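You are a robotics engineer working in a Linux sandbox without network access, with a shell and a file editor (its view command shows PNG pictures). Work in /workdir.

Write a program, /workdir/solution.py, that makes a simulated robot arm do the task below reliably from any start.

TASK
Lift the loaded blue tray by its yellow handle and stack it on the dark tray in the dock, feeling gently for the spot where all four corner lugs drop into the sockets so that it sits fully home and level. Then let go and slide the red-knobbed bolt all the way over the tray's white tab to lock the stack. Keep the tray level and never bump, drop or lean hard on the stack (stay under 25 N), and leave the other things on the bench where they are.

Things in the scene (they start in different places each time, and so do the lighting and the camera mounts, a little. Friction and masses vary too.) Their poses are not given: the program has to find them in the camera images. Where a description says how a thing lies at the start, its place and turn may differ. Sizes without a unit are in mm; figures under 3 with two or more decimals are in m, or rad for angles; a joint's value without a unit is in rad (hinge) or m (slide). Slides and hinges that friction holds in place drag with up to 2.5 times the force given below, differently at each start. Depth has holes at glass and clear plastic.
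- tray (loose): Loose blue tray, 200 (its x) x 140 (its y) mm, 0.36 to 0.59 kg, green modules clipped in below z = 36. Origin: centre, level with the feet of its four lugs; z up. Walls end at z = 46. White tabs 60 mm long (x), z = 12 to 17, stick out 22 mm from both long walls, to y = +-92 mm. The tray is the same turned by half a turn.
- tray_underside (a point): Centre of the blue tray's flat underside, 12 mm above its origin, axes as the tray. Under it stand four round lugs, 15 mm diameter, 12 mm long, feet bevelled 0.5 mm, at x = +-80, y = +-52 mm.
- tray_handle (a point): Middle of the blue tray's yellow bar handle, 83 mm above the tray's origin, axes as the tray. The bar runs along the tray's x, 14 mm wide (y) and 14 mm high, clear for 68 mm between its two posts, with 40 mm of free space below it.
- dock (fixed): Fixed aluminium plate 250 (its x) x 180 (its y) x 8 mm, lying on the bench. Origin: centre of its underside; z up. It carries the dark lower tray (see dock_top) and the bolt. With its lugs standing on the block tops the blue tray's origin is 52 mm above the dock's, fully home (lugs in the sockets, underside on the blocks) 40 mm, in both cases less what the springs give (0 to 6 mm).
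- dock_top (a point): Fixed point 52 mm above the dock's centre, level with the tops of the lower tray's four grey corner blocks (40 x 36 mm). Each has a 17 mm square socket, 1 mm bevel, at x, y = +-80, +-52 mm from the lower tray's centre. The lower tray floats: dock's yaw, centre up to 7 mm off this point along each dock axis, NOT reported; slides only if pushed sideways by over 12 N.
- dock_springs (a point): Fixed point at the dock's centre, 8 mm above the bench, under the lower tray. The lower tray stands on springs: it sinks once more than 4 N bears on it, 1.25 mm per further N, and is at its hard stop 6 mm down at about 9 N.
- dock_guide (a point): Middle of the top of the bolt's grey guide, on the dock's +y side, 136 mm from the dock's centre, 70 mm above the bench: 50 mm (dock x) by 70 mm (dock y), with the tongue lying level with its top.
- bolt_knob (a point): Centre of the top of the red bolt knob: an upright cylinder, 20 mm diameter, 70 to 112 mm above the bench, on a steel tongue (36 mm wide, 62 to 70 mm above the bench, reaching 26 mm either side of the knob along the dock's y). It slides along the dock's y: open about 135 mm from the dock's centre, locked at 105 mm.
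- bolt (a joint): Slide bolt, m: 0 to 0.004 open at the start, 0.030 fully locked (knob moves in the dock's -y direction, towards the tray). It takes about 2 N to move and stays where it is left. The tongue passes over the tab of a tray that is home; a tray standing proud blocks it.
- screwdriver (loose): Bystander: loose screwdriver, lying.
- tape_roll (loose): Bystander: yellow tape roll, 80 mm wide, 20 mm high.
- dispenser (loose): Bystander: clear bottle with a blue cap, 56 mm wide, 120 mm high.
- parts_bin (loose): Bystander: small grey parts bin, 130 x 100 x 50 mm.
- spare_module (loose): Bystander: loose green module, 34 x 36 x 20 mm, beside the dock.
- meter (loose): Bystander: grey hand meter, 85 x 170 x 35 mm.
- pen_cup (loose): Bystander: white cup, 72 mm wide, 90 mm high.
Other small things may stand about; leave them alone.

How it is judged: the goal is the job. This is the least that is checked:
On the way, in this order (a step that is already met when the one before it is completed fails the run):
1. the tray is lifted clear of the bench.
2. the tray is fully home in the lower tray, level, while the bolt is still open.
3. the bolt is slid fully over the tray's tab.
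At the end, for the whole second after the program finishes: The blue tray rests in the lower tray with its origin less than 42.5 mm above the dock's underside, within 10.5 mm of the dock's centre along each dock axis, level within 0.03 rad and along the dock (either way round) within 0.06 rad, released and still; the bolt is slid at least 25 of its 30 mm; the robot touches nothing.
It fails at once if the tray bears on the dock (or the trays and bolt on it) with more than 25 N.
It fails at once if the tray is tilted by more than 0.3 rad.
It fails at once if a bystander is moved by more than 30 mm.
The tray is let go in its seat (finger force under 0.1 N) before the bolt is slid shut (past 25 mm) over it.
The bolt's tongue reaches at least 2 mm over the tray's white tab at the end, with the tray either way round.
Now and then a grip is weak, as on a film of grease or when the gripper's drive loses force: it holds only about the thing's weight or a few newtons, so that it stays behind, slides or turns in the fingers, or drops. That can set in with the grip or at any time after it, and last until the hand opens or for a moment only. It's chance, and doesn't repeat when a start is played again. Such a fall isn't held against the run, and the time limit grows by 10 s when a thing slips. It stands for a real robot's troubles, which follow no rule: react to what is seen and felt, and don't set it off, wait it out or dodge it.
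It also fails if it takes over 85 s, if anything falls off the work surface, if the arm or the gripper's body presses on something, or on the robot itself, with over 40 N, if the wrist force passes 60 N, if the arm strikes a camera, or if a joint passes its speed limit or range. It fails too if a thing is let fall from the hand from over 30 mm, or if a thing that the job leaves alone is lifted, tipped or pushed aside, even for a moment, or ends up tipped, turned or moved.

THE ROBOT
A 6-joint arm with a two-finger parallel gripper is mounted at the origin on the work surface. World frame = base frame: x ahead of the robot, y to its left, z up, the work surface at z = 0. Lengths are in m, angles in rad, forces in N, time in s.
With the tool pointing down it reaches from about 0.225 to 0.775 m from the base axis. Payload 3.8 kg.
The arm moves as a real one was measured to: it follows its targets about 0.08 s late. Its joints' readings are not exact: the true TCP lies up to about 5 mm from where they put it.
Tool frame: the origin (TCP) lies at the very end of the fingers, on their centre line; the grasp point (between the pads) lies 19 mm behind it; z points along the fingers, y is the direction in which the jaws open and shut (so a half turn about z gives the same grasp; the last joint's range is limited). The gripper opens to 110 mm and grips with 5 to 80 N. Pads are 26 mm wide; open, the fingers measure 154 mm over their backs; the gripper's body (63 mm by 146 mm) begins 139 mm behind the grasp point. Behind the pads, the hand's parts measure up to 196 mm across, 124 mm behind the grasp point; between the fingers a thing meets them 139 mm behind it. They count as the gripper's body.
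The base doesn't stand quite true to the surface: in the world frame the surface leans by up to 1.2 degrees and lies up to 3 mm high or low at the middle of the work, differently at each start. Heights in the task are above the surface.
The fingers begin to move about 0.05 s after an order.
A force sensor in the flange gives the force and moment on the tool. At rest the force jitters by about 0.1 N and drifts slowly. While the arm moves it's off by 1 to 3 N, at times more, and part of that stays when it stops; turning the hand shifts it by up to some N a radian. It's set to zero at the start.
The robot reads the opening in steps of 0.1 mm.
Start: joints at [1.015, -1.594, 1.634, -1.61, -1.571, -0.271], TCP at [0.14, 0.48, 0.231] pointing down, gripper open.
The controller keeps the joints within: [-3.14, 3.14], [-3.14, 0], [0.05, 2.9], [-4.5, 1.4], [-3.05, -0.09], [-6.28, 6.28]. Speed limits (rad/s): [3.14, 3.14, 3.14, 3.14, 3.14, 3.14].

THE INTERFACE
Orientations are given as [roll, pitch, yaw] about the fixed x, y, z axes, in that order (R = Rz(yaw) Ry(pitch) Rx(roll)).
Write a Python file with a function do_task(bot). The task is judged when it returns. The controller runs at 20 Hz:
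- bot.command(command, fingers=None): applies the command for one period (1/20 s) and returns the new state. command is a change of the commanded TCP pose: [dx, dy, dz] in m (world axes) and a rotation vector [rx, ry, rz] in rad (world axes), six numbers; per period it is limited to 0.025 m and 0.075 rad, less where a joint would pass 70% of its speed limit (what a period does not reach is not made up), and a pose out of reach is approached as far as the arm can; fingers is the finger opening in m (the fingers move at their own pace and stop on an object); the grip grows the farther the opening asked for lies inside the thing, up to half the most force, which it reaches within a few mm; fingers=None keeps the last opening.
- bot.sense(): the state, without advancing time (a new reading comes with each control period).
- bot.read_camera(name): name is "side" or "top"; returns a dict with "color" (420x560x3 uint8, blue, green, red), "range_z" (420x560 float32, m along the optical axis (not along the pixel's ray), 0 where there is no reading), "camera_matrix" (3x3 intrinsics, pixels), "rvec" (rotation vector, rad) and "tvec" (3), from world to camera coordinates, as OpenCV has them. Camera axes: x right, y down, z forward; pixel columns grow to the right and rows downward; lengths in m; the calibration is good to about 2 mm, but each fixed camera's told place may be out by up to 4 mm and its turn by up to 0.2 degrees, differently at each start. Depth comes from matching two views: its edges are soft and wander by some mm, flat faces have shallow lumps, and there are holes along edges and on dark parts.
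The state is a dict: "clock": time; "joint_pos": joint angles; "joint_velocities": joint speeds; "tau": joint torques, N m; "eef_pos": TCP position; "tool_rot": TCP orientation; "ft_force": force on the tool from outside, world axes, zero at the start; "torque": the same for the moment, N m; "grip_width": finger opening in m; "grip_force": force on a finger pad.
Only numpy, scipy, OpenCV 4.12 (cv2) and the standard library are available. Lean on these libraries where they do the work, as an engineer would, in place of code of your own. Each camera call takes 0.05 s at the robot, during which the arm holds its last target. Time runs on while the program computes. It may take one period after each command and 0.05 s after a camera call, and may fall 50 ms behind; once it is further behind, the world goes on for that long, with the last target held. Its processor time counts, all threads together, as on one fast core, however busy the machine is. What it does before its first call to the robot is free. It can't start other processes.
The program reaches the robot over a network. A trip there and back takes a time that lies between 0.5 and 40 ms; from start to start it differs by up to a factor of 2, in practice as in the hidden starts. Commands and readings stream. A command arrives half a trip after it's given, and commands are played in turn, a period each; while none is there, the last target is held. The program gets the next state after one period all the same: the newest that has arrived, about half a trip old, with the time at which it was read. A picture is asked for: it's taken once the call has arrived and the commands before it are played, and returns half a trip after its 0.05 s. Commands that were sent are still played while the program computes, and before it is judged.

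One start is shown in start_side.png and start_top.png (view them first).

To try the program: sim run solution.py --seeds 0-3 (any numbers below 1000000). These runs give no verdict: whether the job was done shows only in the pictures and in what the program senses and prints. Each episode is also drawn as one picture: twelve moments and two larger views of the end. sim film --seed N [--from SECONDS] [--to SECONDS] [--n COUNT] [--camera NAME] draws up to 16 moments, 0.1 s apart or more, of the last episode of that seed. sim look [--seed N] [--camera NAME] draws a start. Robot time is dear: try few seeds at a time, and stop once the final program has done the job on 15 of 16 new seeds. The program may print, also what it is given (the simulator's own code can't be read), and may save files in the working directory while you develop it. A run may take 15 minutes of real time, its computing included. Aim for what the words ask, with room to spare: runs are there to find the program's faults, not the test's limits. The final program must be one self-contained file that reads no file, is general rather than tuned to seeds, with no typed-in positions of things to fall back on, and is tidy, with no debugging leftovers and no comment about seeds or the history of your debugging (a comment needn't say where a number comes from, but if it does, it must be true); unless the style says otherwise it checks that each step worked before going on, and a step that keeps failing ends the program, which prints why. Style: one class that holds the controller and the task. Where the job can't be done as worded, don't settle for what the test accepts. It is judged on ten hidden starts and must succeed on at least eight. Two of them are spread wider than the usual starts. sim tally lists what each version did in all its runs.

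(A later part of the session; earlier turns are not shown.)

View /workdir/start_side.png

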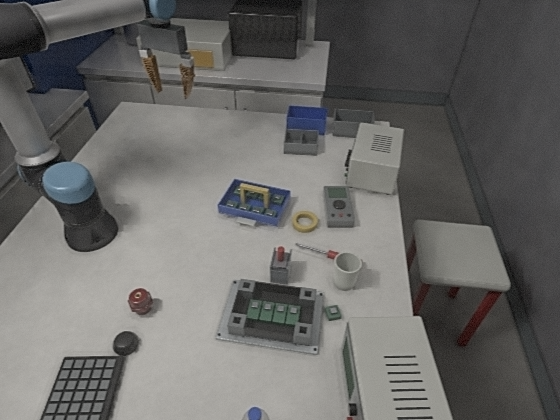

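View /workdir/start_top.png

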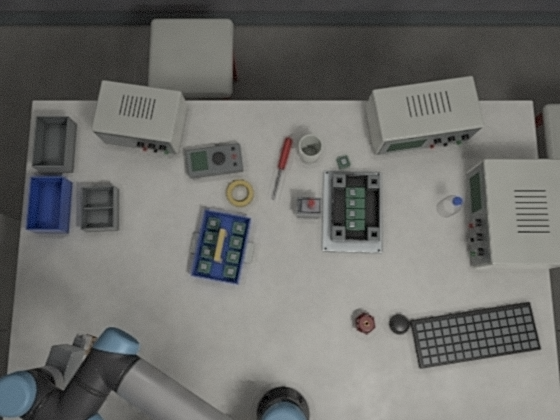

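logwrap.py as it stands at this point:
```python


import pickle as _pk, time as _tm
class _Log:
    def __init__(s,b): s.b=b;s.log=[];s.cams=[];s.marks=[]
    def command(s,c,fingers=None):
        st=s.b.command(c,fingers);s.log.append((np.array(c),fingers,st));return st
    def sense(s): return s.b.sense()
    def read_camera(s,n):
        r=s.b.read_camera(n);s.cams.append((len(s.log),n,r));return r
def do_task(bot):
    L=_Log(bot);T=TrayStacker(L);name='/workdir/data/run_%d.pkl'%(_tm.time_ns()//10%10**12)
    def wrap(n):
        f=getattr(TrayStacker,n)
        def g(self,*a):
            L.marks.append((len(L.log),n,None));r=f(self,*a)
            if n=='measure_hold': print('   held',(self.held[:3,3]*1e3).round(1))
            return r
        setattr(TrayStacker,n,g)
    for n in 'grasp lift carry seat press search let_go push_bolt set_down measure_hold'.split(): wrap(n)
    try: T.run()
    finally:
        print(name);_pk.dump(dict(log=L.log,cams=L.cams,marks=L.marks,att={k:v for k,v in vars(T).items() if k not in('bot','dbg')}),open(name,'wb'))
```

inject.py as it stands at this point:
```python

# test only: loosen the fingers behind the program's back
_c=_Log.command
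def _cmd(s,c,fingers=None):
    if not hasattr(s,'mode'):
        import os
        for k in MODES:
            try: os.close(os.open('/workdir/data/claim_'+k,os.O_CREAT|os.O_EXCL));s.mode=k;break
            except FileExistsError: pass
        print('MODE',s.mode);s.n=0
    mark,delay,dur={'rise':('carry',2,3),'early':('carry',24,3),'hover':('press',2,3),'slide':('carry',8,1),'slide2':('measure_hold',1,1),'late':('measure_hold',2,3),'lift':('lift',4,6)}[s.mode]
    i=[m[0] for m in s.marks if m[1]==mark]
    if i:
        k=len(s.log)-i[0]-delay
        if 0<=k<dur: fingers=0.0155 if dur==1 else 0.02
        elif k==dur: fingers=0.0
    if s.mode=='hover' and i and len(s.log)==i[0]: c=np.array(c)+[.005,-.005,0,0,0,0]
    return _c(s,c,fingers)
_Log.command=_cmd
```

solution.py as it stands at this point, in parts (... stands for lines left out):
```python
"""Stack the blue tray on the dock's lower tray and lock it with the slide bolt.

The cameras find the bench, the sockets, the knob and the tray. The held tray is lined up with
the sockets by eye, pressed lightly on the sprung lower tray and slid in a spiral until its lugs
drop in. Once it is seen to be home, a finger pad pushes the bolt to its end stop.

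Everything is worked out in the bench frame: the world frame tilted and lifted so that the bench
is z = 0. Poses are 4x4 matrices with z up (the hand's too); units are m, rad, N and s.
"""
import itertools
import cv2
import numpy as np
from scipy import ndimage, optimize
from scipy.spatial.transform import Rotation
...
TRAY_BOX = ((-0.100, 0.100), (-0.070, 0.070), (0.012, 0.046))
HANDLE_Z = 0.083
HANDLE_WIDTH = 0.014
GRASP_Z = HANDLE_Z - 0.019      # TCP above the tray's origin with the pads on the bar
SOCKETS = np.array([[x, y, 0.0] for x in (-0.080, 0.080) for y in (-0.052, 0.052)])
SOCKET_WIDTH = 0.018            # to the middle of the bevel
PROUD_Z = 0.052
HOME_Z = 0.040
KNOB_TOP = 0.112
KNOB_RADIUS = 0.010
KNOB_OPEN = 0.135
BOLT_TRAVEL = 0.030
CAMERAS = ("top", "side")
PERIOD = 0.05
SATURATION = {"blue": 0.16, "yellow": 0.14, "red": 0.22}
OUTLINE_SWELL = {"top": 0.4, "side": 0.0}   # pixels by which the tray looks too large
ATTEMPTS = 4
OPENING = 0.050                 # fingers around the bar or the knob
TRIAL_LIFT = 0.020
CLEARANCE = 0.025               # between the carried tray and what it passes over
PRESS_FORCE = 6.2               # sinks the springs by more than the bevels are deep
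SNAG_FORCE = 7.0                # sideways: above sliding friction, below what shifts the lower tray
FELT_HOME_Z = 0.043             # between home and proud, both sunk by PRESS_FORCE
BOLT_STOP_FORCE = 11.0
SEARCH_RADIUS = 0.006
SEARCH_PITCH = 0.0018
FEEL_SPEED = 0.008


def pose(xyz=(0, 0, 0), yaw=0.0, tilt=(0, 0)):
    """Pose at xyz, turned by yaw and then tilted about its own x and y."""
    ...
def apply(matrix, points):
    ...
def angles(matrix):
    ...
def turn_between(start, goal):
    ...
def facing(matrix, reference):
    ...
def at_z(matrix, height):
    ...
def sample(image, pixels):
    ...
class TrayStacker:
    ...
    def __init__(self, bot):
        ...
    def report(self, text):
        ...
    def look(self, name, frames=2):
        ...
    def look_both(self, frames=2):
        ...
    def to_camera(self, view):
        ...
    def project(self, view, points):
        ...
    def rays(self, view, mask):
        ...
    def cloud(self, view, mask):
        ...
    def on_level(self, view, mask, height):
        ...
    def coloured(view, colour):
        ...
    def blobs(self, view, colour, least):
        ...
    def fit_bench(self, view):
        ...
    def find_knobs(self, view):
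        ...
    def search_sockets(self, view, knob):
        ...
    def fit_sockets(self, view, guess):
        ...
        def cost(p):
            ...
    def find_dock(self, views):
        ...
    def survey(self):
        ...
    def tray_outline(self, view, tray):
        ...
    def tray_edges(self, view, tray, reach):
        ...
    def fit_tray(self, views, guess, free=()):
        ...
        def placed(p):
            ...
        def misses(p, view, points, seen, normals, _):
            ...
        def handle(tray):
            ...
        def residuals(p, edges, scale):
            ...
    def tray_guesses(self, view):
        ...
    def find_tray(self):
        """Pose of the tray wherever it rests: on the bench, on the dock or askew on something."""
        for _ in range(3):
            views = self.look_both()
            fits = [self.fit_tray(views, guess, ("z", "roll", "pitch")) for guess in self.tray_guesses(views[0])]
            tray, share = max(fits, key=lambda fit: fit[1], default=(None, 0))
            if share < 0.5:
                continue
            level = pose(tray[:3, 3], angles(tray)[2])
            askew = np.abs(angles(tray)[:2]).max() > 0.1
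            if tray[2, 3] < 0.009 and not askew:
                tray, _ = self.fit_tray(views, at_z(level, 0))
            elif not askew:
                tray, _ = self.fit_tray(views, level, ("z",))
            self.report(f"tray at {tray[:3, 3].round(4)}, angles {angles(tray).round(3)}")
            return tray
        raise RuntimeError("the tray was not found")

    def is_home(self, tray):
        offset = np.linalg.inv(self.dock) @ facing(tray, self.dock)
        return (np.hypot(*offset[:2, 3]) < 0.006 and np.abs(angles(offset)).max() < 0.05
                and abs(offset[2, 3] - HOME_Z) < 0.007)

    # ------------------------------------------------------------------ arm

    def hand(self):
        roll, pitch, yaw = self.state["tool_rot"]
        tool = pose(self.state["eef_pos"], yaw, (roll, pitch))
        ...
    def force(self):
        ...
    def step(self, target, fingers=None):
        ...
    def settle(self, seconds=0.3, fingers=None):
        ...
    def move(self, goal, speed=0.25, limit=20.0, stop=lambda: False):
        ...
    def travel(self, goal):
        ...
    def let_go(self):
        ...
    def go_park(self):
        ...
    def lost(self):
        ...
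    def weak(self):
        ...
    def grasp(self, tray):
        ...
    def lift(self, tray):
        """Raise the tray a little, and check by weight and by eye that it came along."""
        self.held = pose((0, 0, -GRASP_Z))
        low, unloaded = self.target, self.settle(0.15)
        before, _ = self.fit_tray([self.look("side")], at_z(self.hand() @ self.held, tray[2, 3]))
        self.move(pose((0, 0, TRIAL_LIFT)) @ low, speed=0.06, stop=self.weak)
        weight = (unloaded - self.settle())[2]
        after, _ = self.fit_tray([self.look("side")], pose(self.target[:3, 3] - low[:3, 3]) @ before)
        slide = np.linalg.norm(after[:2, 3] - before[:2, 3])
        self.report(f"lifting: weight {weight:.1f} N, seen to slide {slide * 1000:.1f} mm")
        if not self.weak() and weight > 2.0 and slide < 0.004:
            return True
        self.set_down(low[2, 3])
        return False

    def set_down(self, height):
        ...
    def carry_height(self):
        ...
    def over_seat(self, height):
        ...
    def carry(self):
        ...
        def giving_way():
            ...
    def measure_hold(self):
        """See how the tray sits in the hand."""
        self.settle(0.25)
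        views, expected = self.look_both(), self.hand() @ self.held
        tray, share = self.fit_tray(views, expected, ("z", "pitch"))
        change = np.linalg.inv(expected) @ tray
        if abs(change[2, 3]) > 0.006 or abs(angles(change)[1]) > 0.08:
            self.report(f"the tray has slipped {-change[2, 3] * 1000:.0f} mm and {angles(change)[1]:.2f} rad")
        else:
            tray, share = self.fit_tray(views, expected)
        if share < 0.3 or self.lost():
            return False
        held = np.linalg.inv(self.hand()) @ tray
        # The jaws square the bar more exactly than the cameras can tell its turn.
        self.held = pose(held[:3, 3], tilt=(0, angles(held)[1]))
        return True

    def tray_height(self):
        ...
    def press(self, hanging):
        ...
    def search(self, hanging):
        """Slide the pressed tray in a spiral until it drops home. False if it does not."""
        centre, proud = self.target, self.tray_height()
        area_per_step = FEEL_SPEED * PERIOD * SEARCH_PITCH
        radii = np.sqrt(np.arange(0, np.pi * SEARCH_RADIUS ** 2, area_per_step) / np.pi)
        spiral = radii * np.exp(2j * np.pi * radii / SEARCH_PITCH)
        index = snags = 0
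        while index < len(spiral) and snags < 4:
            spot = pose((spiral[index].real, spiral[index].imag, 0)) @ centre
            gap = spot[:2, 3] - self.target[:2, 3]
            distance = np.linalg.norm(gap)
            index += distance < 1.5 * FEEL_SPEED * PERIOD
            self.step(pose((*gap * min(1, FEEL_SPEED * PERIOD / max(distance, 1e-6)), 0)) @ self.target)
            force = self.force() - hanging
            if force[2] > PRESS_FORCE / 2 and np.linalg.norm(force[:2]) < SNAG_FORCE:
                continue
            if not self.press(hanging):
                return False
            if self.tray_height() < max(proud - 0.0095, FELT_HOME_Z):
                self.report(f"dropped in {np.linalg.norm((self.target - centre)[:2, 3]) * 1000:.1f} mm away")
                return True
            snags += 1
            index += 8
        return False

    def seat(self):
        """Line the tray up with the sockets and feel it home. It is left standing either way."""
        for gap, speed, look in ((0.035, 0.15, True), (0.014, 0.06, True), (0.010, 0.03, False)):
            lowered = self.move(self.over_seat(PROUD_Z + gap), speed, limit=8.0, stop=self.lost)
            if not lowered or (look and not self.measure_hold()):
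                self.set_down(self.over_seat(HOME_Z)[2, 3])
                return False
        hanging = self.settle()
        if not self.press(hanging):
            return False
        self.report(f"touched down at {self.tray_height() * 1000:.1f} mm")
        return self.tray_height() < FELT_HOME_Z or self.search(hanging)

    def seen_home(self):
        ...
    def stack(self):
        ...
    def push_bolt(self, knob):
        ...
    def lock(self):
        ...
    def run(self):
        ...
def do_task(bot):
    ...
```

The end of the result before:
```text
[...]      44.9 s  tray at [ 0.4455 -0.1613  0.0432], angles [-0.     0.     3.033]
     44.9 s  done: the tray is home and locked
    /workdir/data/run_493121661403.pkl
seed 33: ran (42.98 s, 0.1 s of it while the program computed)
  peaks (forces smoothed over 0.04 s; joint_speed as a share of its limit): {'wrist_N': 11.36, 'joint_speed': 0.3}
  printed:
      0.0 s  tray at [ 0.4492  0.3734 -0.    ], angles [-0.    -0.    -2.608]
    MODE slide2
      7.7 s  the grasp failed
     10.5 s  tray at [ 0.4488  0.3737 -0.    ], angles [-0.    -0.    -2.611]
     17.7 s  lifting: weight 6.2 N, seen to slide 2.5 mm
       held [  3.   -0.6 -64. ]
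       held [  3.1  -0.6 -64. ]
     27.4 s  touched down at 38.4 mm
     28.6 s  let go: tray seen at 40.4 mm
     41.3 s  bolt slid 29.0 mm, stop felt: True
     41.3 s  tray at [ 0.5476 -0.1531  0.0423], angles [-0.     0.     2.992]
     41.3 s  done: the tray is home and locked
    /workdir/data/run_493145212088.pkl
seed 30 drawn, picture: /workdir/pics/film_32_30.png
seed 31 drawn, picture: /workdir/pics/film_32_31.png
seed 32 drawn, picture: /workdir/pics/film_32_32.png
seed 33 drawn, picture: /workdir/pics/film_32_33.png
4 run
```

```bash
cd /workdir; python3 - <<'E'
s=open('solution.py').read()
def rep(a,b):
    global s
    assert s.count(a)==1,a
    s=s.replace(a,b)
rep('''        centre, proud = self.target, self.tray_height()
''','''        proud = self.tray_height()
        # Standing on the blocks, the tray's height is known, which sharpens the cameras' aim.
        tray, _ = self.fit_tray(self.look_both(), at_z(self.hand() @ self.held, PROUD_Z - SINK))
        centre = pose((*(self.dock - tray)[:2, 3], 0)) @ self.target
''')
rep("SNAG_FORCE = 7.0 ","SINK = 0.002                    # about what the springs give under the tray\nSNAG_FORCE = 7.0 ")
rep("slide < 0.004","slide < 0.006")
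rep('''            elif not askew:
                tray, _ = self.fit_tray(views, level, ("z",))
''','''            elif not askew:
                tray, _ = self.fit_tray(views, level, ("z",))
                if not self.is_home(tray) and abs(tray[2, 3] - PROUD_Z) < 0.006:
                    tray, _ = self.fit_tray(views, at_z(tray, PROUD_Z - SINK))
''')
open('solution.py','w').write(s)
E
sed -i 's/cams=L.cams,/cams=L.cams[-20:],/' logwrap.py
sed -i "s/'early':('carry',24,3)/'early':('carry',24,5),'mid':('carry',44,5)/; s/0.0155 if/0.018 if/; s/'late':('measure_hold',2,3)/'late':('measure_hold',2,5)/" inject.py
rm -f data/claim_* data/run_493*; (cat solution.py logwrap.py inject.py; echo "MODES=['early','mid','slide2','late']") > dev_inject.py; sim run dev_inject.py --seeds 34-37 | grep -v -e 'dock at'
```

```text
seed 34: ran (45.23 s, 0.06 s of it while the program computed)
  peaks (forces smoothed over 0.04 s; joint_speed as a share of its limit): {'wrist_N': 11.7, 'joint_speed': 0.45}
  printed:
      0.0 s  tray at [0.4188 0.247  0.    ], angles [-0.    -0.    -1.677]
    MODE early
      7.8 s  lifting: weight 4.0 N, seen to slide 1.0 mm
     10.6 s  the carry failed
     13.2 s  tray at [0.4121 0.2034 0.    ], angles [-0.    -0.    -1.804]
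     20.7 s  lifting: weight 4.3 N, seen to slide 1.8 mm
       held [ -0.5   0.2 -64. ]
       held [ -0.7   0.4 -64. ]
     30.1 s  touched down at 37.6 mm
     31.3 s  let go: tray seen at 41.2 mm
     43.6 s  bolt slid 26.4 mm, stop felt: True
     43.6 s  tray at [ 0.5793 -0.1979  0.043 ], angles [ 0.    -0.    -3.058]
     43.6 s  done: the tray is home and locked
    /workdir/data/run_507519788256.pkl
seed 35: ran (38.12 s, 0.06 s of it while the program computed)
  peaks (forces smoothed over 0.04 s; joint_speed as a share of its limit): {'wrist_N': 13.07, 'joint_speed': 0.21}
  printed:
      0.0 s  tray at [0.3918 0.2394 0.    ], angles [-0.    -0.    -2.261]
    MODE late
      7.7 s  lifting: weight 5.1 N, seen to slide 1.3 mm
     12.2 s  the tray has slipped 46 mm and -0.00 rad
       held [ 1.000e-01  1.200e+00 -1.103e+02]
     13.8 s  the seating failed
     19.7 s  tray at [ 0.5963 -0.2712  0.0418], angles [ 0.     0.    -2.875]
     36.5 s  bolt slid 26.4 mm, stop felt: True
     36.5 s  tray at [ 0.5963 -0.2711  0.0418], angles [ 0.     0.    -2.875]
     36.5 s  done: the tray is home and locked
    /workdir/data/run_507522266218.pkl
seed 36: ran (49.38 s, 0.06 s of it while the program computed)
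  peaks (forces smoothed over 0.04 s; joint_speed as a share of its limit): {'wrist_N': 11.41, 'joint_speed': 0.43}
  printed:
      0.0 s  tray at [0.5349 0.1412 0.    ], angles [0.    0.    2.059]
    MODE mid
      8.6 s  lifting: weight 6.0 N, seen to slide 0.7 mm
     12.5 s  the carry failed
     17.7 s  tray at [ 0.574  -0.1834  0.05  ], angles [-0.     0.     2.976]
     27.4 s  lifting: weight 5.8 N, seen to slide 1.8 mm
     28.6 s  the tray has slipped -7 mm and 0.02 rad
       held [ -0.6   2.  -56.9]
       held [ -0.6   2.  -56.9]
     33.9 s  touched down at 40.7 mm
     35.1 s  let go: tray seen at 41.6 mm
     47.8 s  bolt slid 28.9 mm, stop felt: True
     47.8 s  tray at [ 0.5782 -0.201   0.0413], angles [0.    0.    3.077]
     47.8 s  done: the tray is home and locked
    /workdir/data/run_507519843342.pkl
seed 37: ran (31.82 s, 0.12 s of it while the program computed)
  peaks (forces smoothed over 0.04 s; joint_speed as a share of its limit): {'wrist_N': 11.16, 'joint_speed': 0.41}
  printed:
      0.0 s  tray at [0.4279 0.33   0.    ], angles [-0.    -0.     2.301]
    MODE slide2
      8.5 s  lifting: weight 5.6 N, seen to slide 1.5 mm
     12.4 s  the tray has slipped 14 mm and -0.02 rad
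       held [  0.5  -1.9 -77.7]
       held [  0.2  -2.  -77.7]
     16.9 s  touched down at 41.4 mm
     18.1 s  let go: tray seen at 41.6 mm
     30.1 s  bolt slid 26.8 mm, stop felt: True
     30.1 s  tray at [ 0.5161 -0.0891  0.0418], angles [-0.     0.    -3.024]
     30.1 s  done: the tray is home and locked
    /workdir/data/run_507520561263.pkl
seed 34 drawn, picture: /workdir/pics/film_36_34.png
seed 35 drawn, picture: /workdir/pics/film_36_35.png
seed 36 drawn, picture: /workdir/pics/film_36_36.png
seed 37 drawn, picture: /workdir/pics/film_36_37.png
4 run
```

```bash
cd /workdir; python3 - <<'E'
s=open('solution.py').read()
def rep(a,b):
    global s
    assert s.count(a)==1,a
    s=s.replace(a,b)
rep('''    def is_home(self, tray):
        offset = np.linalg.inv(self.dock) @ facing(tray, self.dock)
        return (np.hypot(*offset[:2, 3]) < 0.006 and np.abs(angles(offset)).max() < 0.05
                and abs(offset[2, 3] - HOME_Z) < 0.007)
''','''    def is_stacked(self, tray):
        """Whether the tray lies square on the lower tray, home or standing proud."""
        offset = np.linalg.inv(self.dock) @ facing(tray, self.dock)
        return (np.hypot(*offset[:2, 3]) < 0.010 and np.abs(angles(offset)).max() < 0.05
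                and HOME_Z - 0.008 < offset[2, 3] < PROUD_Z + 0.006)

    def is_home(self, tray):
        return self.is_stacked(tray) and tray[2, 3] < SEEN_HOME_Z
''')
rep("if not self.is_home(tray) and abs(tray[2, 3] - PROUD_Z) < 0.006:","if self.is_stacked(tray) and not self.is_home(tray):")
rep("BOLT_STOP_FORCE = 11.0\n","SEEN_HOME_Z = 0.0475            # the same for the cameras, which see the tray a little high\nBOLT_STOP_FORCE = 11.0\n")
rep("The cameras find","The cameras find")
rep('''"""Line the tray up with the sockets and feel it home. It is left standing either way."""''','''"""Line the tray up with the sockets and feel it home. Failing that, it is set down."""''')
rep("The jaws square the bar more exactly than the cameras can tell its turn.","The jaws square the bar, so only its place and pitch are taken from the cameras.")
open('solution.py','w').write(s)
E
sed -n 15,50p solution.py; sed -n '/def find_tray/,$p' solution.py; sim run solution.py --seeds 100-107 | grep -v -e 'dock at' -e drawn -e printed
```

```text
from scipy.spatial.transform import Rotation

# Geometry from the task description.
TRAY_BOX = ((-0.100, 0.100), (-0.070, 0.070), (0.012, 0.046))
HANDLE_Z = 0.083
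HANDLE_WIDTH = 0.014
GRASP_Z = HANDLE_Z - 0.019      # TCP above the tray's origin with the pads on the bar
SOCKETS = np.array([[x, y, 0.0] for x in (-0.080, 0.080) for y in (-0.052, 0.052)])
SOCKET_WIDTH = 0.018            # to the middle of the bevel
PROUD_Z = 0.052
HOME_Z = 0.040
KNOB_TOP = 0.112
KNOB_RADIUS = 0.010
KNOB_OPEN = 0.135
BOLT_TRAVEL = 0.030
CAMERAS = ("top", "side")
PERIOD = 0.05

SATURATION = {"blue": 0.16, "yellow": 0.14, "red": 0.22}
OUTLINE_SWELL = {"top": 0.4, "side": 0.0}   # pixels by which the tray looks too large
ATTEMPTS = 4
OPENING = 0.050                 # fingers around the bar or the knob
TRIAL_LIFT = 0.020
CLEARANCE = 0.025               # between the carried tray and what it passes over
PRESS_FORCE = 6.2               # sinks the springs by more than the bevels are deep
SINK = 0.002                    # about what the springs give under the tray
SNAG_FORCE = 7.0                # sideways: above sliding friction, below what shifts the lower tray
FELT_HOME_Z = 0.043             # between home and proud, both sunk by PRESS_FORCE
SEEN_HOME_Z = 0.0475            # the same for the cameras, which see the tray a little high
BOLT_STOP_FORCE = 11.0
SEARCH_RADIUS = 0.006
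SEARCH_PITCH = 0.0018
FEEL_SPEED = 0.008


def pose(xyz=(0, 0, 0), yaw=0.0, tilt=(0, 0)):
    def find_tray(self):
        """Pose of the tray wherever it rests: on the bench, on the dock or askew on something."""
        for _ in range(3):
            views = self.look_both()
            fits = [self.fit_tray(views, guess, ("z", "roll", "pitch")) for guess in self.tray_guesses(views[0])]
            tray, share = max(fits, key=lambda fit: fit[1], default=(None, 0))
            if share < 0.5:
                continue
            level = pose(tray[:3, 3], angles(tray)[2])
            askew = np.abs(angles(tray)[:2]).max() > 0.1
            if tray[2, 3] < 0.009 and not askew:
                tray, _ = self.fit_tray(views, at_z(level, 0))
            elif not askew:
                tray, _ = self.fit_tray(views, level, ("z",))
                if self.is_stacked(tray) and not self.is_home(tray):
                    tray, _ = self.fit_tray(views, at_z(tray, PROUD_Z - SINK))
            self.report(f"tray at {tray[:3, 3].round(4)}, angles {angles(tray).round(3)}")
            return tray
        raise RuntimeError("the tray was not found")

    def is_stacked(self, tray):
        """Whether the tray lies square on the lower tray, home or standing proud."""
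        offset = np.linalg.inv(self.dock) @ facing(tray, self.dock)
        return (np.hypot(*offset[:2, 3]) < 0.010 and np.abs(angles(offset)).max() < 0.05
                and HOME_Z - 0.008 < offset[2, 3] < PROUD_Z + 0.006)

    def is_home(self, tray):
        return self.is_stacked(tray) and tray[2, 3] < SEEN_HOME_Z

    # ------------------------------------------------------------------ arm

    def hand(self):
        roll, pitch, yaw = self.state["tool_rot"]
        tool = pose(self.state["eef_pos"], yaw, (roll, pitch))
        return np.linalg.inv(self.bench) @ tool @ pose(tilt=(np.pi, 0))

    def force(self):
        return np.asarray(self.state["ft_force"]) @ self.bench[:3, :3]

    def step(self, target, fingers=None):
        """Command a hand pose for one period."""
        old, new = self.bench @ self.target, self.bench @ target
        self.state = self.bot.command(np.r_[new[:3, 3] - old[:3, 3], turn_between(old, new)], fingers)
        self.target = target

    def settle(self, seconds=0.3, fingers=None):
        """Hold still, and return the force at the end."""
        forces = []
        for _ in range(round(seconds / PERIOD)):
            self.step(self.target, fingers)
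            forces.append(self.force())
        return np.mean(forces[-3:], 0)

    def move(self, goal, speed=0.25, limit=20.0, stop=lambda: False):
        """Move smoothly in a line. False if the force changed by `limit` or `stop` cut it short."""
        start, rest = self.target, self.force()
        shift, turn = goal[:3, 3] - start[:3, 3], turn_between(start, goal)
        length = np.linalg.norm(shift)
        seconds = max(1.5 * length / speed, 1.3 * np.linalg.norm(turn), np.sqrt(6 * length), 0.1)
        for t in np.linspace(0, 1, int(np.ceil(seconds / PERIOD)) + 1)[1:]:
            share = t * t * (3 - 2 * t)
            target = pose(start[:3, 3] + share * shift)
            target[:3, :3] = Rotation.from_rotvec(share * turn).as_matrix() @ start[:3, :3]
            self.step(target)
            if stop() or np.linalg.norm(self.force() - rest) > limit:
                return False
        return True

    def travel(self, goal):
        """Move the empty hand through free space."""
        if not self.move(goal):
            raise RuntimeError("the hand ran into something")

    def let_go(self):
        """Open the fingers and rise clear of the handle and the knob."""
        self.settle(0.4, OPENING)
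        self.travel(at_z(self.target, max(self.target[2, 3] + 0.04, 0.17)))

    def go_park(self):
        self.travel(at_z(self.target, max(self.target[2, 3], self.park[2, 3])))
        self.travel(self.park)
        self.settle(0.2)

    # ------------------------------------------------------------------ picking and carrying

    def lost(self):
        return self.state["grip_width"] < HANDLE_WIDTH / 2

    def weak(self):
        return self.lost() or self.state["grip_force"] < 20

    def grasp(self, tray):
        """Straddle the handle, centre the hand on it by touch, so as not to drag the tray, and grip."""
        grip = facing(tray, self.park) @ pose((0, 0, GRASP_Z))
        self.step(self.target, OPENING)
        self.travel(at_z(grip, grip[2, 3] + 0.08))
        if not self.move(grip, speed=0.08, limit=8.0):
            return False
        self.settle(0.3, 0.038)
        rest = np.array(self.state["torque"])
        for opening in np.arange(0.038, 0.010, -0.001):
            self.step(self.target, opening)
            moment = (self.state["torque"] - rest) @ (self.bench @ grip)[:3, 0]
            if abs(moment) > 0.1:
                gap = max(self.state["grip_width"] - HANDLE_WIDTH, 0) / 2
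                self.move(grip @ pose((0, np.copysign(gap, moment), 0)))
                self.settle(0.1)
                break
        self.settle(0.5, 0.0)
        return not self.weak() and self.state["grip_width"] < HANDLE_WIDTH + 0.004

    def lift(self, tray):
        """Raise the tray a little, and check by weight and by eye that it came along."""
        self.held = pose((0, 0, -GRASP_Z))
        low, unloaded = self.target, self.settle(0.15)
        before, _ = self.fit_tray([self.look("side")], at_z(self.hand() @ self.held, tray[2, 3]))
        self.move(pose((0, 0, TRIAL_LIFT)) @ low, speed=0.06, stop=self.weak)
        weight = (unloaded - self.settle())[2]
        after, _ = self.fit_tray([self.look("side")], pose(self.target[:3, 3] - low[:3, 3]) @ before)
        slide = np.linalg.norm(after[:2, 3] - before[:2, 3])
        self.report(f"lifting: weight {weight:.1f} N, seen to slide {slide * 1000:.1f} mm")
        if not self.weak() and weight > 2.0 and slide < 0.006:
            return True
        self.set_down(low[2, 3])
        return False

    def set_down(self, height):
        """Lower the hand to a height, the last stretch slowly and only until the tray is felt to stand."""
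        if self.target[2, 3] > height + 0.04:
            self.move(at_z(self.target, height + 0.03), speed=0.15, limit=8.0, stop=self.lost)
        hanging = self.settle(0.2)
        while self.target[2, 3] > height and not self.lost() and (self.force() - hanging)[2] < 3.0:
            self.step(pose((0, 0, -FEEL_SPEED * PERIOD)) @ self.target)

    def carry_height(self):
        """Height for the tray's feet that clears everything between it and the dock."""
        start, way = self.target[:2, 3], self.dock[:2, 3] - self.target[:2, 3]
        if np.linalg.norm(way) < 0.015:
            return PROUD_Z + CLEARANCE
        points = self.scenery[:, :2] - start
        shares = np.clip(points @ way / (way @ way), 0, 1)
        heights = self.scenery[np.linalg.norm(points - shares[:, None] * way, axis=1) < 0.135, 2]
        return max(KNOB_TOP, np.sort(heights)[-40:][0]) + CLEARANCE

    def over_seat(self, height):
        """Hand pose that holds the tray level over the sockets with its origin at a height."""
        return at_z(facing(self.dock, self.park), height) @ np.linalg.inv(self.held)

    def carry(self):
        """Take the tray over the dock. If it is blocked, or the grip gives way early, put it back."""
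        low, height = self.target[2, 3] - TRIAL_LIFT, self.carry_height()
        start = pose((*self.target[:2, 3], height + GRASP_Z), angles(self.target)[2])
        goal = self.over_seat(height)

        def giving_way():
            gone, left = (np.linalg.norm((self.target - end)[:2, 3]) for end in (start, goal))
            return self.lost() or (self.weak() and gone < left / 2)

        if self.move(start, stop=self.weak) and self.move(goal, speed=0.3, stop=giving_way):
            return True
        self.move(at_z(start, self.target[2, 3]), stop=self.lost)
        self.set_down(low)
        return False

    # ------------------------------------------------------------------ seating

    def measure_hold(self):
        """See how the tray sits in the hand."""
        self.settle(0.25)
        views, expected = self.look_both(), self.hand() @ self.held
        tray, share = self.fit_tray(views, expected, ("z", "pitch"))
        change = np.linalg.inv(expected) @ tray
        if abs(change[2, 3]) > 0.006 or abs(angles(change)[1]) > 0.08:
            self.report(f"the tray has slipped {-change[2, 3] * 1000:.0f} mm and {angles(change)[1]:.2f} rad")
        else:
            tray, share = self.fit_tray(views, expected)
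        if share < 0.3 or self.lost():
            return False
        held = np.linalg.inv(self.hand()) @ tray
        # The jaws square the bar, so only its place and pitch are taken from the cameras.
        self.held = pose(held[:3, 3], tilt=(0, angles(held)[1]))
        return True

    def tray_height(self):
        return (self.hand() @ self.held)[2, 3]

    def press(self, hanging):
        """Lower the tray, giving way sideways, until it bears on the dock with PRESS_FORCE."""
        steady = 0
        for _ in range(round(6.0 / PERIOD)):
            force = self.force() - hanging
            sideways = force[:2] - np.clip(force[:2], -1.2, 1.2)
            down = np.clip((PRESS_FORCE - force[2]) * 0.00013, -0.0004, FEEL_SPEED * PERIOD)
            self.step(pose((*np.clip(sideways * 0.00005, -0.0003, 0.0003), -down)) @ self.target)
            steady = steady + 1 if force[2] > PRESS_FORCE - 0.7 else 0
            if steady >= 5:
                return True
            if self.lost() or self.tray_height() < HOME_Z - 0.009:
                break
        return False

    def search(self, hanging):
        """Slide the pressed tray in a spiral until it drops home. False if it does not."""
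        proud = self.tray_height()
        # Standing on the blocks, the tray's height is known, which sharpens the cameras' aim.
        tray, _ = self.fit_tray(self.look_both(), at_z(self.hand() @ self.held, PROUD_Z - SINK))
        centre = pose((*(self.dock - tray)[:2, 3], 0)) @ self.target
        area_per_step = FEEL_SPEED * PERIOD * SEARCH_PITCH
        radii = np.sqrt(np.arange(0, np.pi * SEARCH_RADIUS ** 2, area_per_step) / np.pi)
        spiral = radii * np.exp(2j * np.pi * radii / SEARCH_PITCH)
        index = snags = 0
        while index < len(spiral) and snags < 4:
            spot = pose((spiral[index].real, spiral[index].imag, 0)) @ centre
            gap = spot[:2, 3] - self.target[:2, 3]
            distance = np.linalg.norm(gap)
            index += distance < 1.5 * FEEL_SPEED * PERIOD
            self.step(pose((*gap * min(1, FEEL_SPEED * PERIOD / max(distance, 1e-6)), 0)) @ self.target)
            force = self.force() - hanging
            if force[2] > PRESS_FORCE / 2 and np.linalg.norm(force[:2]) < SNAG_FORCE:
                continue
            if not self.press(hanging):
                return False
            if self.tray_height() < max(proud - 0.0095, FELT_HOME_Z):
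                self.report(f"dropped in {np.linalg.norm((self.target - centre)[:2, 3]) * 1000:.1f} mm away")
                return True
            snags += 1
            index += 8
        return False

    def seat(self):
        """Line the tray up with the sockets and feel it home. Failing that, it is set down."""
        for gap, speed, look in ((0.035, 0.15, True), (0.014, 0.06, True), (0.010, 0.03, False)):
            lowered = self.move(self.over_seat(PROUD_Z + gap), speed, limit=8.0, stop=self.lost)
            if not lowered or (look and not self.measure_hold()):
                self.set_down(self.over_seat(HOME_Z)[2, 3])
                return False
        hanging = self.settle()
        if not self.press(hanging):
            return False
        self.report(f"touched down at {self.tray_height() * 1000:.1f} mm")
        return self.tray_height() < FELT_HOME_Z or self.search(hanging)

    def seen_home(self):
        """Check the released tray with the hand just above it."""
        self.settle(0.15)
        tray, share = self.fit_tray(self.look_both(), at_z(self.dock, HOME_Z), ("z", "pitch"))
        self.report(f"let go: tray seen at {tray[2, 3] * 1000:.1f} mm")
        return share > 0.4 and self.is_home(tray)

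    def stack(self):
        """Get the tray home and let go of it, starting afresh from wherever a failed try leaves it."""
        tray = self.find_tray()
        for _ in range(ATTEMPTS):
            if np.abs(angles(tray)[:2]).max() > 0.6:
                raise RuntimeError("the tray lies too steeply to be picked up")
            steps = (("grasp", lambda: self.grasp(tray)), ("lift", lambda: self.lift(tray)),
                     ("carry", self.carry), ("seating", self.seat))
            failed = next((name for name, step in steps if not step()), None)
            self.let_go()
            if not failed and self.seen_home():
                return
            failed = failed or "check of the seat"
            self.report(f"the {failed} failed")
            self.go_park()
            tray = self.find_tray()
            if self.is_home(tray):
                return
        raise RuntimeError(f"the tray is not home after {ATTEMPTS} tries; in the last the {failed} failed")

    # ------------------------------------------------------------------ bolt

    def push_bolt(self, knob):
        """Straddle the knob and push it with one pad. True if it came up against a stop."""
        inward = -self.dock[:3, 1]
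        start = pose((*knob[:2], KNOB_TOP - 0.016)) @ facing(pose(yaw=angles(self.dock)[2]), self.park)
        stroke = OPENING / 2 - KNOB_RADIUS + BOLT_TRAVEL - (knob - self.knob) @ inward
        self.travel(at_z(start, 0.17))
        stopped, pushed = False, 0.0
        if self.move(start, speed=0.08, limit=8.0):
            rest = self.settle()
            while not stopped and pushed < stroke + 0.012:
                advance = (0.02 if pushed < stroke - 0.012 else 0.006) * PERIOD
                self.step(pose(advance * inward) @ self.target)
                pushed += advance
                stopped = (rest - self.force()) @ inward > BOLT_STOP_FORCE
            self.move(pose(-0.008 * inward) @ self.target)
        self.travel(at_z(self.target, 0.17))
        return stopped

    def lock(self):
        """Shut the bolt, and see from the parked arm that it is shut over a seated tray."""
        knob = self.knob
        for _ in range(ATTEMPTS):
            stopped = self.push_bolt(knob)
            self.go_park()
            near = [k for k in self.find_knobs(self.look("top")) if np.linalg.norm(k - self.knob) < 0.05]
            if not near:
                raise RuntimeError("the bolt's knob can no longer be seen")
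            knob = near[0]
            slid = (self.knob - knob) @ self.dock[:3, 1]
            self.report(f"bolt slid {slid * 1000:.1f} mm, stop felt: {stopped}")
            if not self.is_home(self.find_tray()):
                raise RuntimeError("the tray is not home under the bolt")
            if stopped and slid > BOLT_TRAVEL - 0.007:
                return
        raise RuntimeError("the bolt does not slide all the way")

    def run(self):
        try:
            self.survey()
            self.stack()
            self.lock()
            self.report("done: the tray is home and locked")
        except RuntimeError as reason:
            self.report(f"giving up: {reason}")


def do_task(bot):
    TrayStacker(bot).run()
seed 100: ran (34.91 s, 0.07 s of it while the program computed)
  peaks (forces smoothed over 0.04 s; joint_speed as a share of its limit): {'wrist_N': 11.86, 'joint_speed': 0.37}
      0.0 s  tray at [ 0.5417  0.3791 -0.    ], angles [-0.     0.    -1.657]
      9.3 s  lifting: weight 4.9 N, seen to slide 1.4 mm
     19.9 s  touched down at 36.6 mm
     21.1 s  let go: tray seen at 40.0 mm
     33.3 s  bolt slid 25.4 mm, stop felt: True
     33.3 s  tray at [ 0.5277 -0.2984  0.0429], angles [-0.     0.     2.864]
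     33.3 s  done: the tray is home and locked
seed 101: ran (32.42 s, 0.06 s of it while the program computed)
  peaks (forces smoothed over 0.04 s; joint_speed as a share of its limit): {'wrist_N': 12.83, 'joint_speed': 0.25}
      0.0 s  tray at [0.4052 0.1924 0.    ], angles [ 0.     0.    -2.787]
      7.9 s  lifting: weight 6.1 N, seen to slide 2.1 mm
     17.4 s  touched down at 37.6 mm
     18.6 s  let go: tray seen at 41.2 mm
     30.8 s  bolt slid 26.4 mm, stop felt: True
     30.8 s  tray at [ 0.4753 -0.2917  0.0413], angles [ 0.    -0.    -3.092]
     30.8 s  done: the tray is home and locked
seed 102: ran (32.52 s, 0.07 s of it while the program computed)
  peaks (forces smoothed over 0.04 s; joint_speed as a share of its limit): {'wrist_N': 11.97, 'joint_speed': 0.28}
      0.0 s  tray at [0.4153 0.2777 0.    ], angles [-0.    -0.     2.708]
      7.7 s  lifting: weight 4.4 N, seen to slide 1.4 mm
     17.3 s  touched down at 36.8 mm
     18.5 s  let go: tray seen at 41.2 mm
     30.9 s  bolt slid 29.2 mm, stop felt: True
     30.9 s  tray at [ 0.4667 -0.1669  0.0425], angles [0.    0.    3.018]
     30.9 s  done: the tray is home and locked
seed 103: ran (33.01 s, 0.07 s of it while the program computed)
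  peaks (forces smoothed over 0.04 s; joint_speed as a share of its limit): {'wrist_N': 11.84, 'joint_speed': 0.49}
      0.0 s  tray at [0.5796 0.198  0.    ], angles [0.    0.    2.305]
      8.6 s  lifting: weight 6.0 N, seen to slide 1.7 mm
     17.2 s  touched down at 38.0 mm
     18.4 s  let go: tray seen at 40.0 mm
     31.4 s  bolt slid 28.4 mm, stop felt: True
     31.4 s  tray at [ 0.5047 -0.1067  0.0409], angles [ 0.    0.   -2.93]
     31.4 s  done: the tray is home and locked
seed 104: ran (33.74 s, 0.06 s of it while the program computed)
  peaks (forces smoothed over 0.04 s; joint_speed as a share of its limit): {'wrist_N': 10.87, 'joint_speed': 0.21}
      0.0 s  tray at [ 0.4538  0.36   -0.    ], angles [0.    0.    2.982]
      7.7 s  lifting: weight 6.9 N, seen to slide 1.8 mm
     17.7 s  touched down at 37.3 mm
     18.9 s  let go: tray seen at 39.0 mm
     32.1 s  bolt slid 30.1 mm, stop felt: True
     32.1 s  tray at [ 0.5188 -0.2076  0.0413], angles [-0.     0.     2.919]
     32.1 s  done: the tray is home and locked
seed 105: ran (33.96 s, 0.06 s of it while the program computed)
  peaks (forces smoothed over 0.04 s; joint_speed as a share of its limit): {'wrist_N': 11.46, 'joint_speed': 0.32}
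      0.0 s  tray at [0.4487 0.3442 0.    ], angles [-0.    -0.     2.379]
      8.2 s  lifting: weight 5.6 N, seen to slide 0.7 mm
     18.0 s  touched down at 38.3 mm
     19.2 s  let go: tray seen at 41.2 mm
     32.3 s  bolt slid 28.0 mm, stop felt: True
     32.3 s  tray at [ 0.4991 -0.2336  0.0412], angles [-0.    0.    3.14]
     32.3 s  done: the tray is home and locked
seed 106: ran (33.72 s, 0.06 s of it while the program computed)
  peaks (forces smoothed over 0.04 s; joint_speed as a share of its limit): {'wrist_N': 11.36, 'joint_speed': 0.25}
      0.0 s  tray at [0.51  0.405 0.   ], angles [ 0.    -0.    -2.651]
      8.0 s  lifting: weight 5.3 N, seen to slide 1.6 mm
     18.6 s  touched down at 36.1 mm
     19.8 s  let go: tray seen at 42.0 mm
     32.1 s  bolt slid 28.5 mm, stop felt: True
     32.1 s  tray at [ 0.4459 -0.2259  0.0423], angles [-0.    -0.    -2.987]
     32.1 s  done: the tray is home and locked
seed 107: ran (32.32 s, 0.06 s of it while the program computed)
  peaks (forces smoothed over 0.04 s; joint_speed as a share of its limit): {'wrist_N': 10.88, 'joint_speed': 0.39}
      0.0 s  tray at [0.5086 0.1639 0.    ], angles [0.   0.   2.61]
      8.4 s  lifting: weight 4.9 N, seen to slide 1.3 mm
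     17.3 s  touched down at 36.1 mm
     18.5 s  let go: tray seen at 41.4 mm
     30.7 s  bolt slid 29.9 mm, stop felt: True
     30.7 s  tray at [ 0.4712 -0.1618  0.0418], angles [-0.    -0.    -3.002]
     30.7 s  done: the tray is home and locked
8 run
```

```bash
cd /workdir; sim run solution.py --seeds 108-115 | grep -v -e 'dock at' -e printed; sim tally
```

```text
seed 108: ran (33.27 s, 0.07 s of it while the program computed)
  peaks (forces smoothed over 0.04 s; joint_speed as a share of its limit): {'wrist_N': 11.7, 'joint_speed': 0.22}
      0.0 s  tray at [0.4437 0.1184 0.    ], angles [-0.     0.     2.916]
      8.4 s  lifting: weight 6.6 N, seen to slide 0.6 mm
     17.4 s  touched down at 38.9 mm
     18.6 s  let go: tray seen at 41.9 mm
     31.7 s  bolt slid 27.9 mm, stop felt: True
     31.7 s  tray at [ 0.5408 -0.2827  0.0415], angles [-0.    -0.     3.048]
     31.7 s  done: the tray is home and locked
seed 109: ran (32.88 s, 0.09 s of it while the program computed)
  peaks (forces smoothed over 0.04 s; joint_speed as a share of its limit): {'wrist_N': 11.25, 'joint_speed': 0.25}
      0.0 s  tray at [0.5495 0.1565 0.    ], angles [0.    0.    2.657]
      8.7 s  lifting: weight 6.4 N, seen to slide 1.5 mm
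     17.6 s  touched down at 38.1 mm
     18.8 s  let go: tray seen at 39.9 mm
     31.3 s  bolt slid 26.6 mm, stop felt: True
     31.3 s  tray at [ 0.6172 -0.2052  0.04  ], angles [0.    0.    3.039]
     31.3 s  done: the tray is home and locked
seed 110: ran (33.17 s, 0.07 s of it while the program computed)
  peaks (forces smoothed over 0.04 s; joint_speed as a share of its limit): {'wrist_N': 11.91, 'joint_speed': 0.25}
      0.0 s  tray at [0.3796 0.3195 0.    ], angles [-0.    -0.    -2.076]
      7.3 s  lifting: weight 5.2 N, seen to slide 1.0 mm
     17.7 s  touched down at 36.4 mm
     18.9 s  let go: tray seen at 39.4 mm
     31.6 s  bolt slid 28.2 mm, stop felt: True
     31.6 s  tray at [ 0.4723 -0.3001  0.0415], angles [-0.    0.    3.14]
     31.6 s  done: the tray is home and locked
seed 111: ran (32.52 s, 0.07 s of it while the program computed)
  peaks (forces smoothed over 0.04 s; joint_speed as a share of its limit): {'wrist_N': 11.76, 'joint_speed': 0.25}
      0.0 s  tray at [ 0.4016  0.2431 -0.    ], angles [-0.    -0.    -1.494]
      7.8 s  lifting: weight 5.1 N, seen to slide 1.8 mm
     17.1 s  touched down at 37.4 mm
     18.3 s  let go: tray seen at 40.7 mm
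     30.9 s  bolt slid 29.2 mm, stop felt: True
     30.9 s  tray at [ 0.5722 -0.1234  0.0415], angles [ 0.    0.   -3.05]
     30.9 s  done: the tray is home and locked
seed 112: ran (33.63 s)
  peaks (forces smoothed over 0.04 s; joint_speed as a share of its limit): {'wrist_N': 10.79, 'joint_speed': 0.49}
      0.0 s  tray at [0.5493 0.2677 0.    ], angles [-0.    -0.    -1.726]
      8.4 s  lifting: weight 5.7 N, seen to slide 1.9 mm
     17.8 s  touched down at 37.5 mm
     19.0 s  let go: tray seen at 38.3 mm
     32.0 s  bolt slid 28.5 mm, stop felt: True
     32.0 s  tray at [ 0.5427 -0.1545  0.0414], angles [-0.     0.     2.852]
     32.0 s  done: the tray is home and locked
seed 113: ran (33.98 s)
  peaks (forces smoothed over 0.04 s; joint_speed as a share of its limit): {'wrist_N': 12.25, 'joint_speed': 0.23}
      0.0 s  tray at [ 0.4918  0.3794 -0.    ], angles [-0.     0.    -2.957]
      7.9 s  lifting: weight 6.1 N, seen to slide 2.5 mm
     18.3 s  touched down at 37.5 mm
     19.5 s  let go: tray seen at 38.8 mm
     32.4 s  bolt slid 28.0 mm, stop felt: True
     32.4 s  tray at [ 0.5016 -0.3075  0.0399], angles [-0.     0.    -3.073]
     32.4 s  done: the tray is home and locked
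seed 114: ran (33.12 s, 0.05 s of it while the program computed)
  peaks (forces smoothed over 0.04 s; joint_speed as a share of its limit): {'wrist_N': 11.71, 'joint_speed': 0.32}
      0.0 s  tray at [0.4148 0.274  0.    ], angles [-0.    -0.     2.714]
      7.9 s  lifting: weight 6.0 N, seen to slide 1.8 mm
     17.6 s  touched down at 37.8 mm
     18.8 s  let go: tray seen at 41.0 mm
     31.5 s  bolt slid 29.3 mm, stop felt: True
     31.5 s  tray at [ 0.4574 -0.2403  0.0408], angles [-0.     0.    -3.024]
     31.5 s  done: the tray is home and locked
seed 115: ran (32.35 s, 0.05 s of it while the program computed)
  peaks (forces smoothed over 0.04 s; joint_speed as a share of its limit): {'wrist_N': 12.42, 'joint_speed': 0.18}
      0.0 s  tray at [0.4372 0.1883 0.    ], angles [-0.    -0.    -2.444]
      8.0 s  lifting: weight 5.1 N, seen to slide 0.2 mm
     16.9 s  touched down at 37.6 mm
     18.1 s  let go: tray seen at 43.9 mm
     30.7 s  bolt slid 29.7 mm, stop felt: True
     30.7 s  tray at [ 0.6198 -0.1322  0.0423], angles [-0.     0.    -2.952]
     30.7 s  done: the tray is home and locked
seed 108 drawn, picture: /workdir/pics/film_52_108.png
seed 109 drawn, picture: /workdir/pics/film_52_109.png
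seed 110 drawn, picture: /workdir/pics/film_52_110.png
seed 111 drawn, picture: /workdir/pics/film_52_111.png
seed 112 drawn, picture: /workdir/pics/film_52_112.png
seed 113 drawn, picture: /workdir/pics/film_52_113.png
seed 114 drawn, picture: /workdir/pics/film_52_114.png
seed 115 drawn, picture: /workdir/pics/film_52_115.png
8 run
version 1, cap.py: 8 runs, on seeds 0-7; peak wrist force 0 N, highest fall 0 mm, largest shift of a thing to be left alone 0 mm
version 2, explore.py: 4 runs, on seeds 0-3; peak wrist force 11 N, highest fall 0 mm, largest shift of a thing to be left alone 0 mm
version 3, dev.py: 4 runs, on seeds 0-3; peak wrist force 10 N, highest fall 0 mm, largest shift of a thing to be left alone 0 mm
version 4, dev.py: 12 runs, on seeds 10-21; peak wrist force 12 N, highest fall 0 mm, largest shift of a thing to be left alone 0 mm
version 5, dev_inject.py: 4 runs, on seeds 30-33; peak wrist force 12 N, highest fall 13 mm, largest shift of a thing to be left alone 0 mm
version 6, dev_inject.py: 4 runs, on seeds 34-37; peak wrist force 13 N, highest fall 89 mm, largest shift of a thing to be left alone 0 mm
version 7, solution.py as it stands: 16 runs, on seeds 100-115; peak wrist force 13 N, highest fall 0 mm, largest shift of a thing to be left alone 0 mm
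```

```bash
cd /workdir; (cat solution.py; cat <<'E'

_press=TrayStacker.press
def _p(self,h):
    if not hasattr(self,'nudged'):
        self.nudged=True;self.move(self.dock@pose((0.006,-0.005,0))@np.linalg.inv(self.dock)@self.target);self.settle()
    return _press(self,h)
TrayStacker.press=_p
E
) > dev_nudge.py; sim run dev_nudge.py --seeds 200-201 | grep -v -e 'dock at' -e printed -e drawn; rm -rf __pycache__; python3 -m pyflakes solution.py 2>&1 | head -3
```

View /workdir/pics/film_52_113.png

```text
seed 200: ran (36.27 s, 0.05 s of it while the program computed)
  peaks (forces smoothed over 0.04 s; joint_speed as a share of its limit): {'wrist_N': 12.18, 'joint_speed': 0.17}
      0.0 s  tray at [0.502  0.2197 0.    ], angles [ 0.    -0.    -2.784]
      8.3 s  lifting: weight 4.3 N, seen to slide 0.7 mm
     15.9 s  touched down at 50.5 mm
     20.9 s  dropped in 1.9 mm away
     22.1 s  let go: tray seen at 40.8 mm
     34.7 s  bolt slid 28.6 mm, stop felt: True
     34.7 s  tray at [ 0.6252 -0.0793  0.0421], angles [ 0.    -0.     2.938]
     34.7 s  done: the tray is home and locked
seed 201: ran (38.63 s, 0.06 s of it while the program computed)
  peaks (forces smoothed over 0.04 s; joint_speed as a share of its limit): {'wrist_N': 12.09, 'joint_speed': 0.37}
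      0.0 s  tray at [0.4403 0.3296 0.    ], angles [-0.     0.    -1.192]
      8.7 s  lifting: weight 4.6 N, seen to slide 1.1 mm
     18.1 s  touched down at 51.3 mm
     21.5 s  dropped in 0.8 mm away
     22.7 s  let go: tray seen at 44.8 mm
     37.0 s  bolt slid 28.9 mm, stop felt: True
     37.0 s  tray at [ 0.5662 -0.2983  0.0435], angles [-0.    -0.    -3.094]
     37.0 s  done: the tray is home and locked
2 run
```

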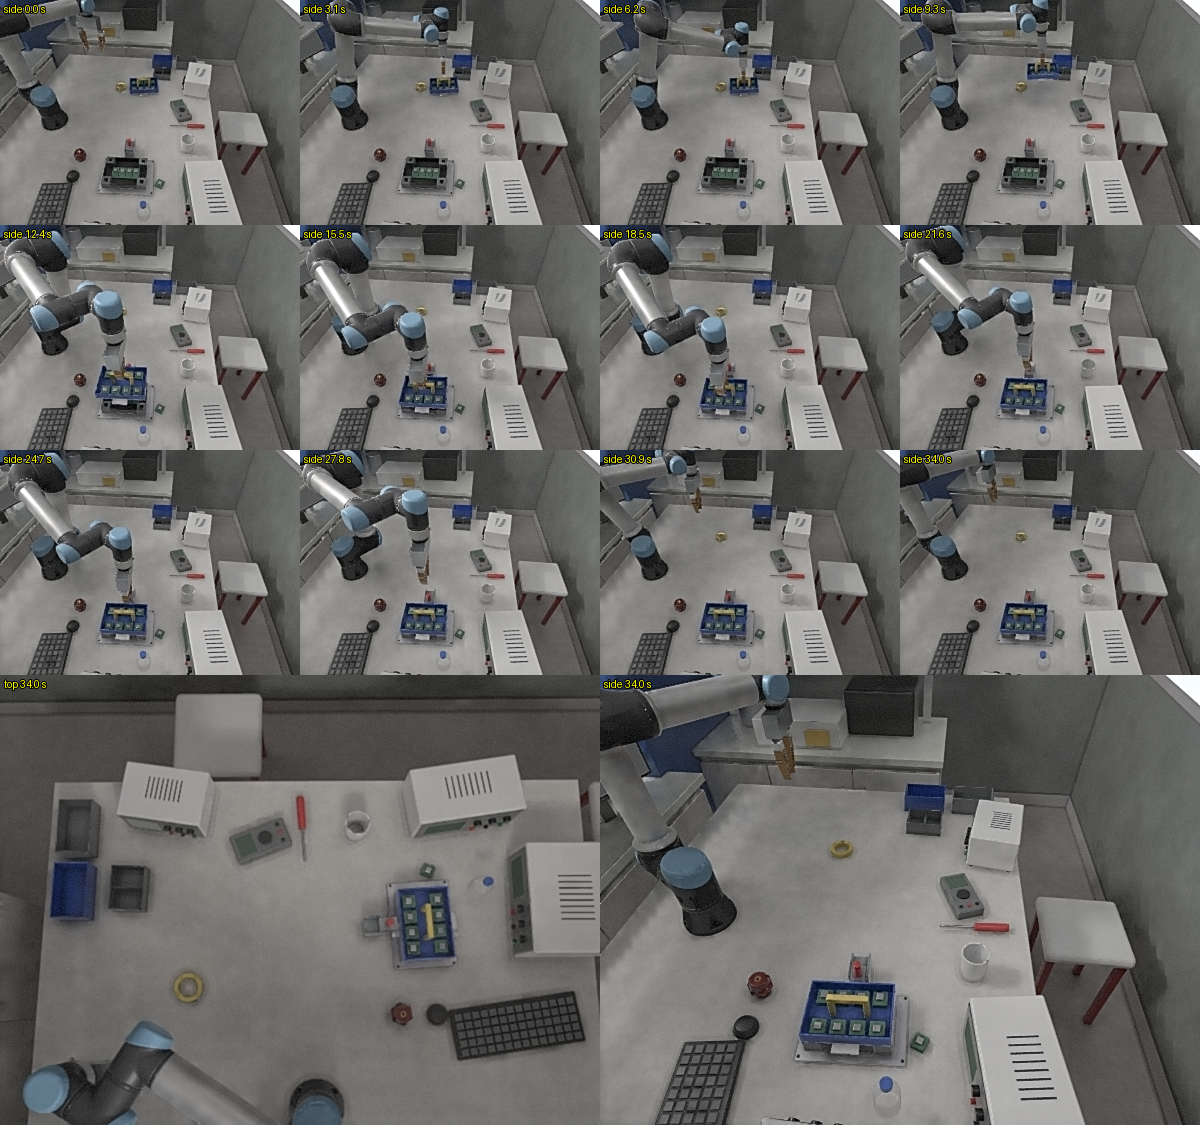

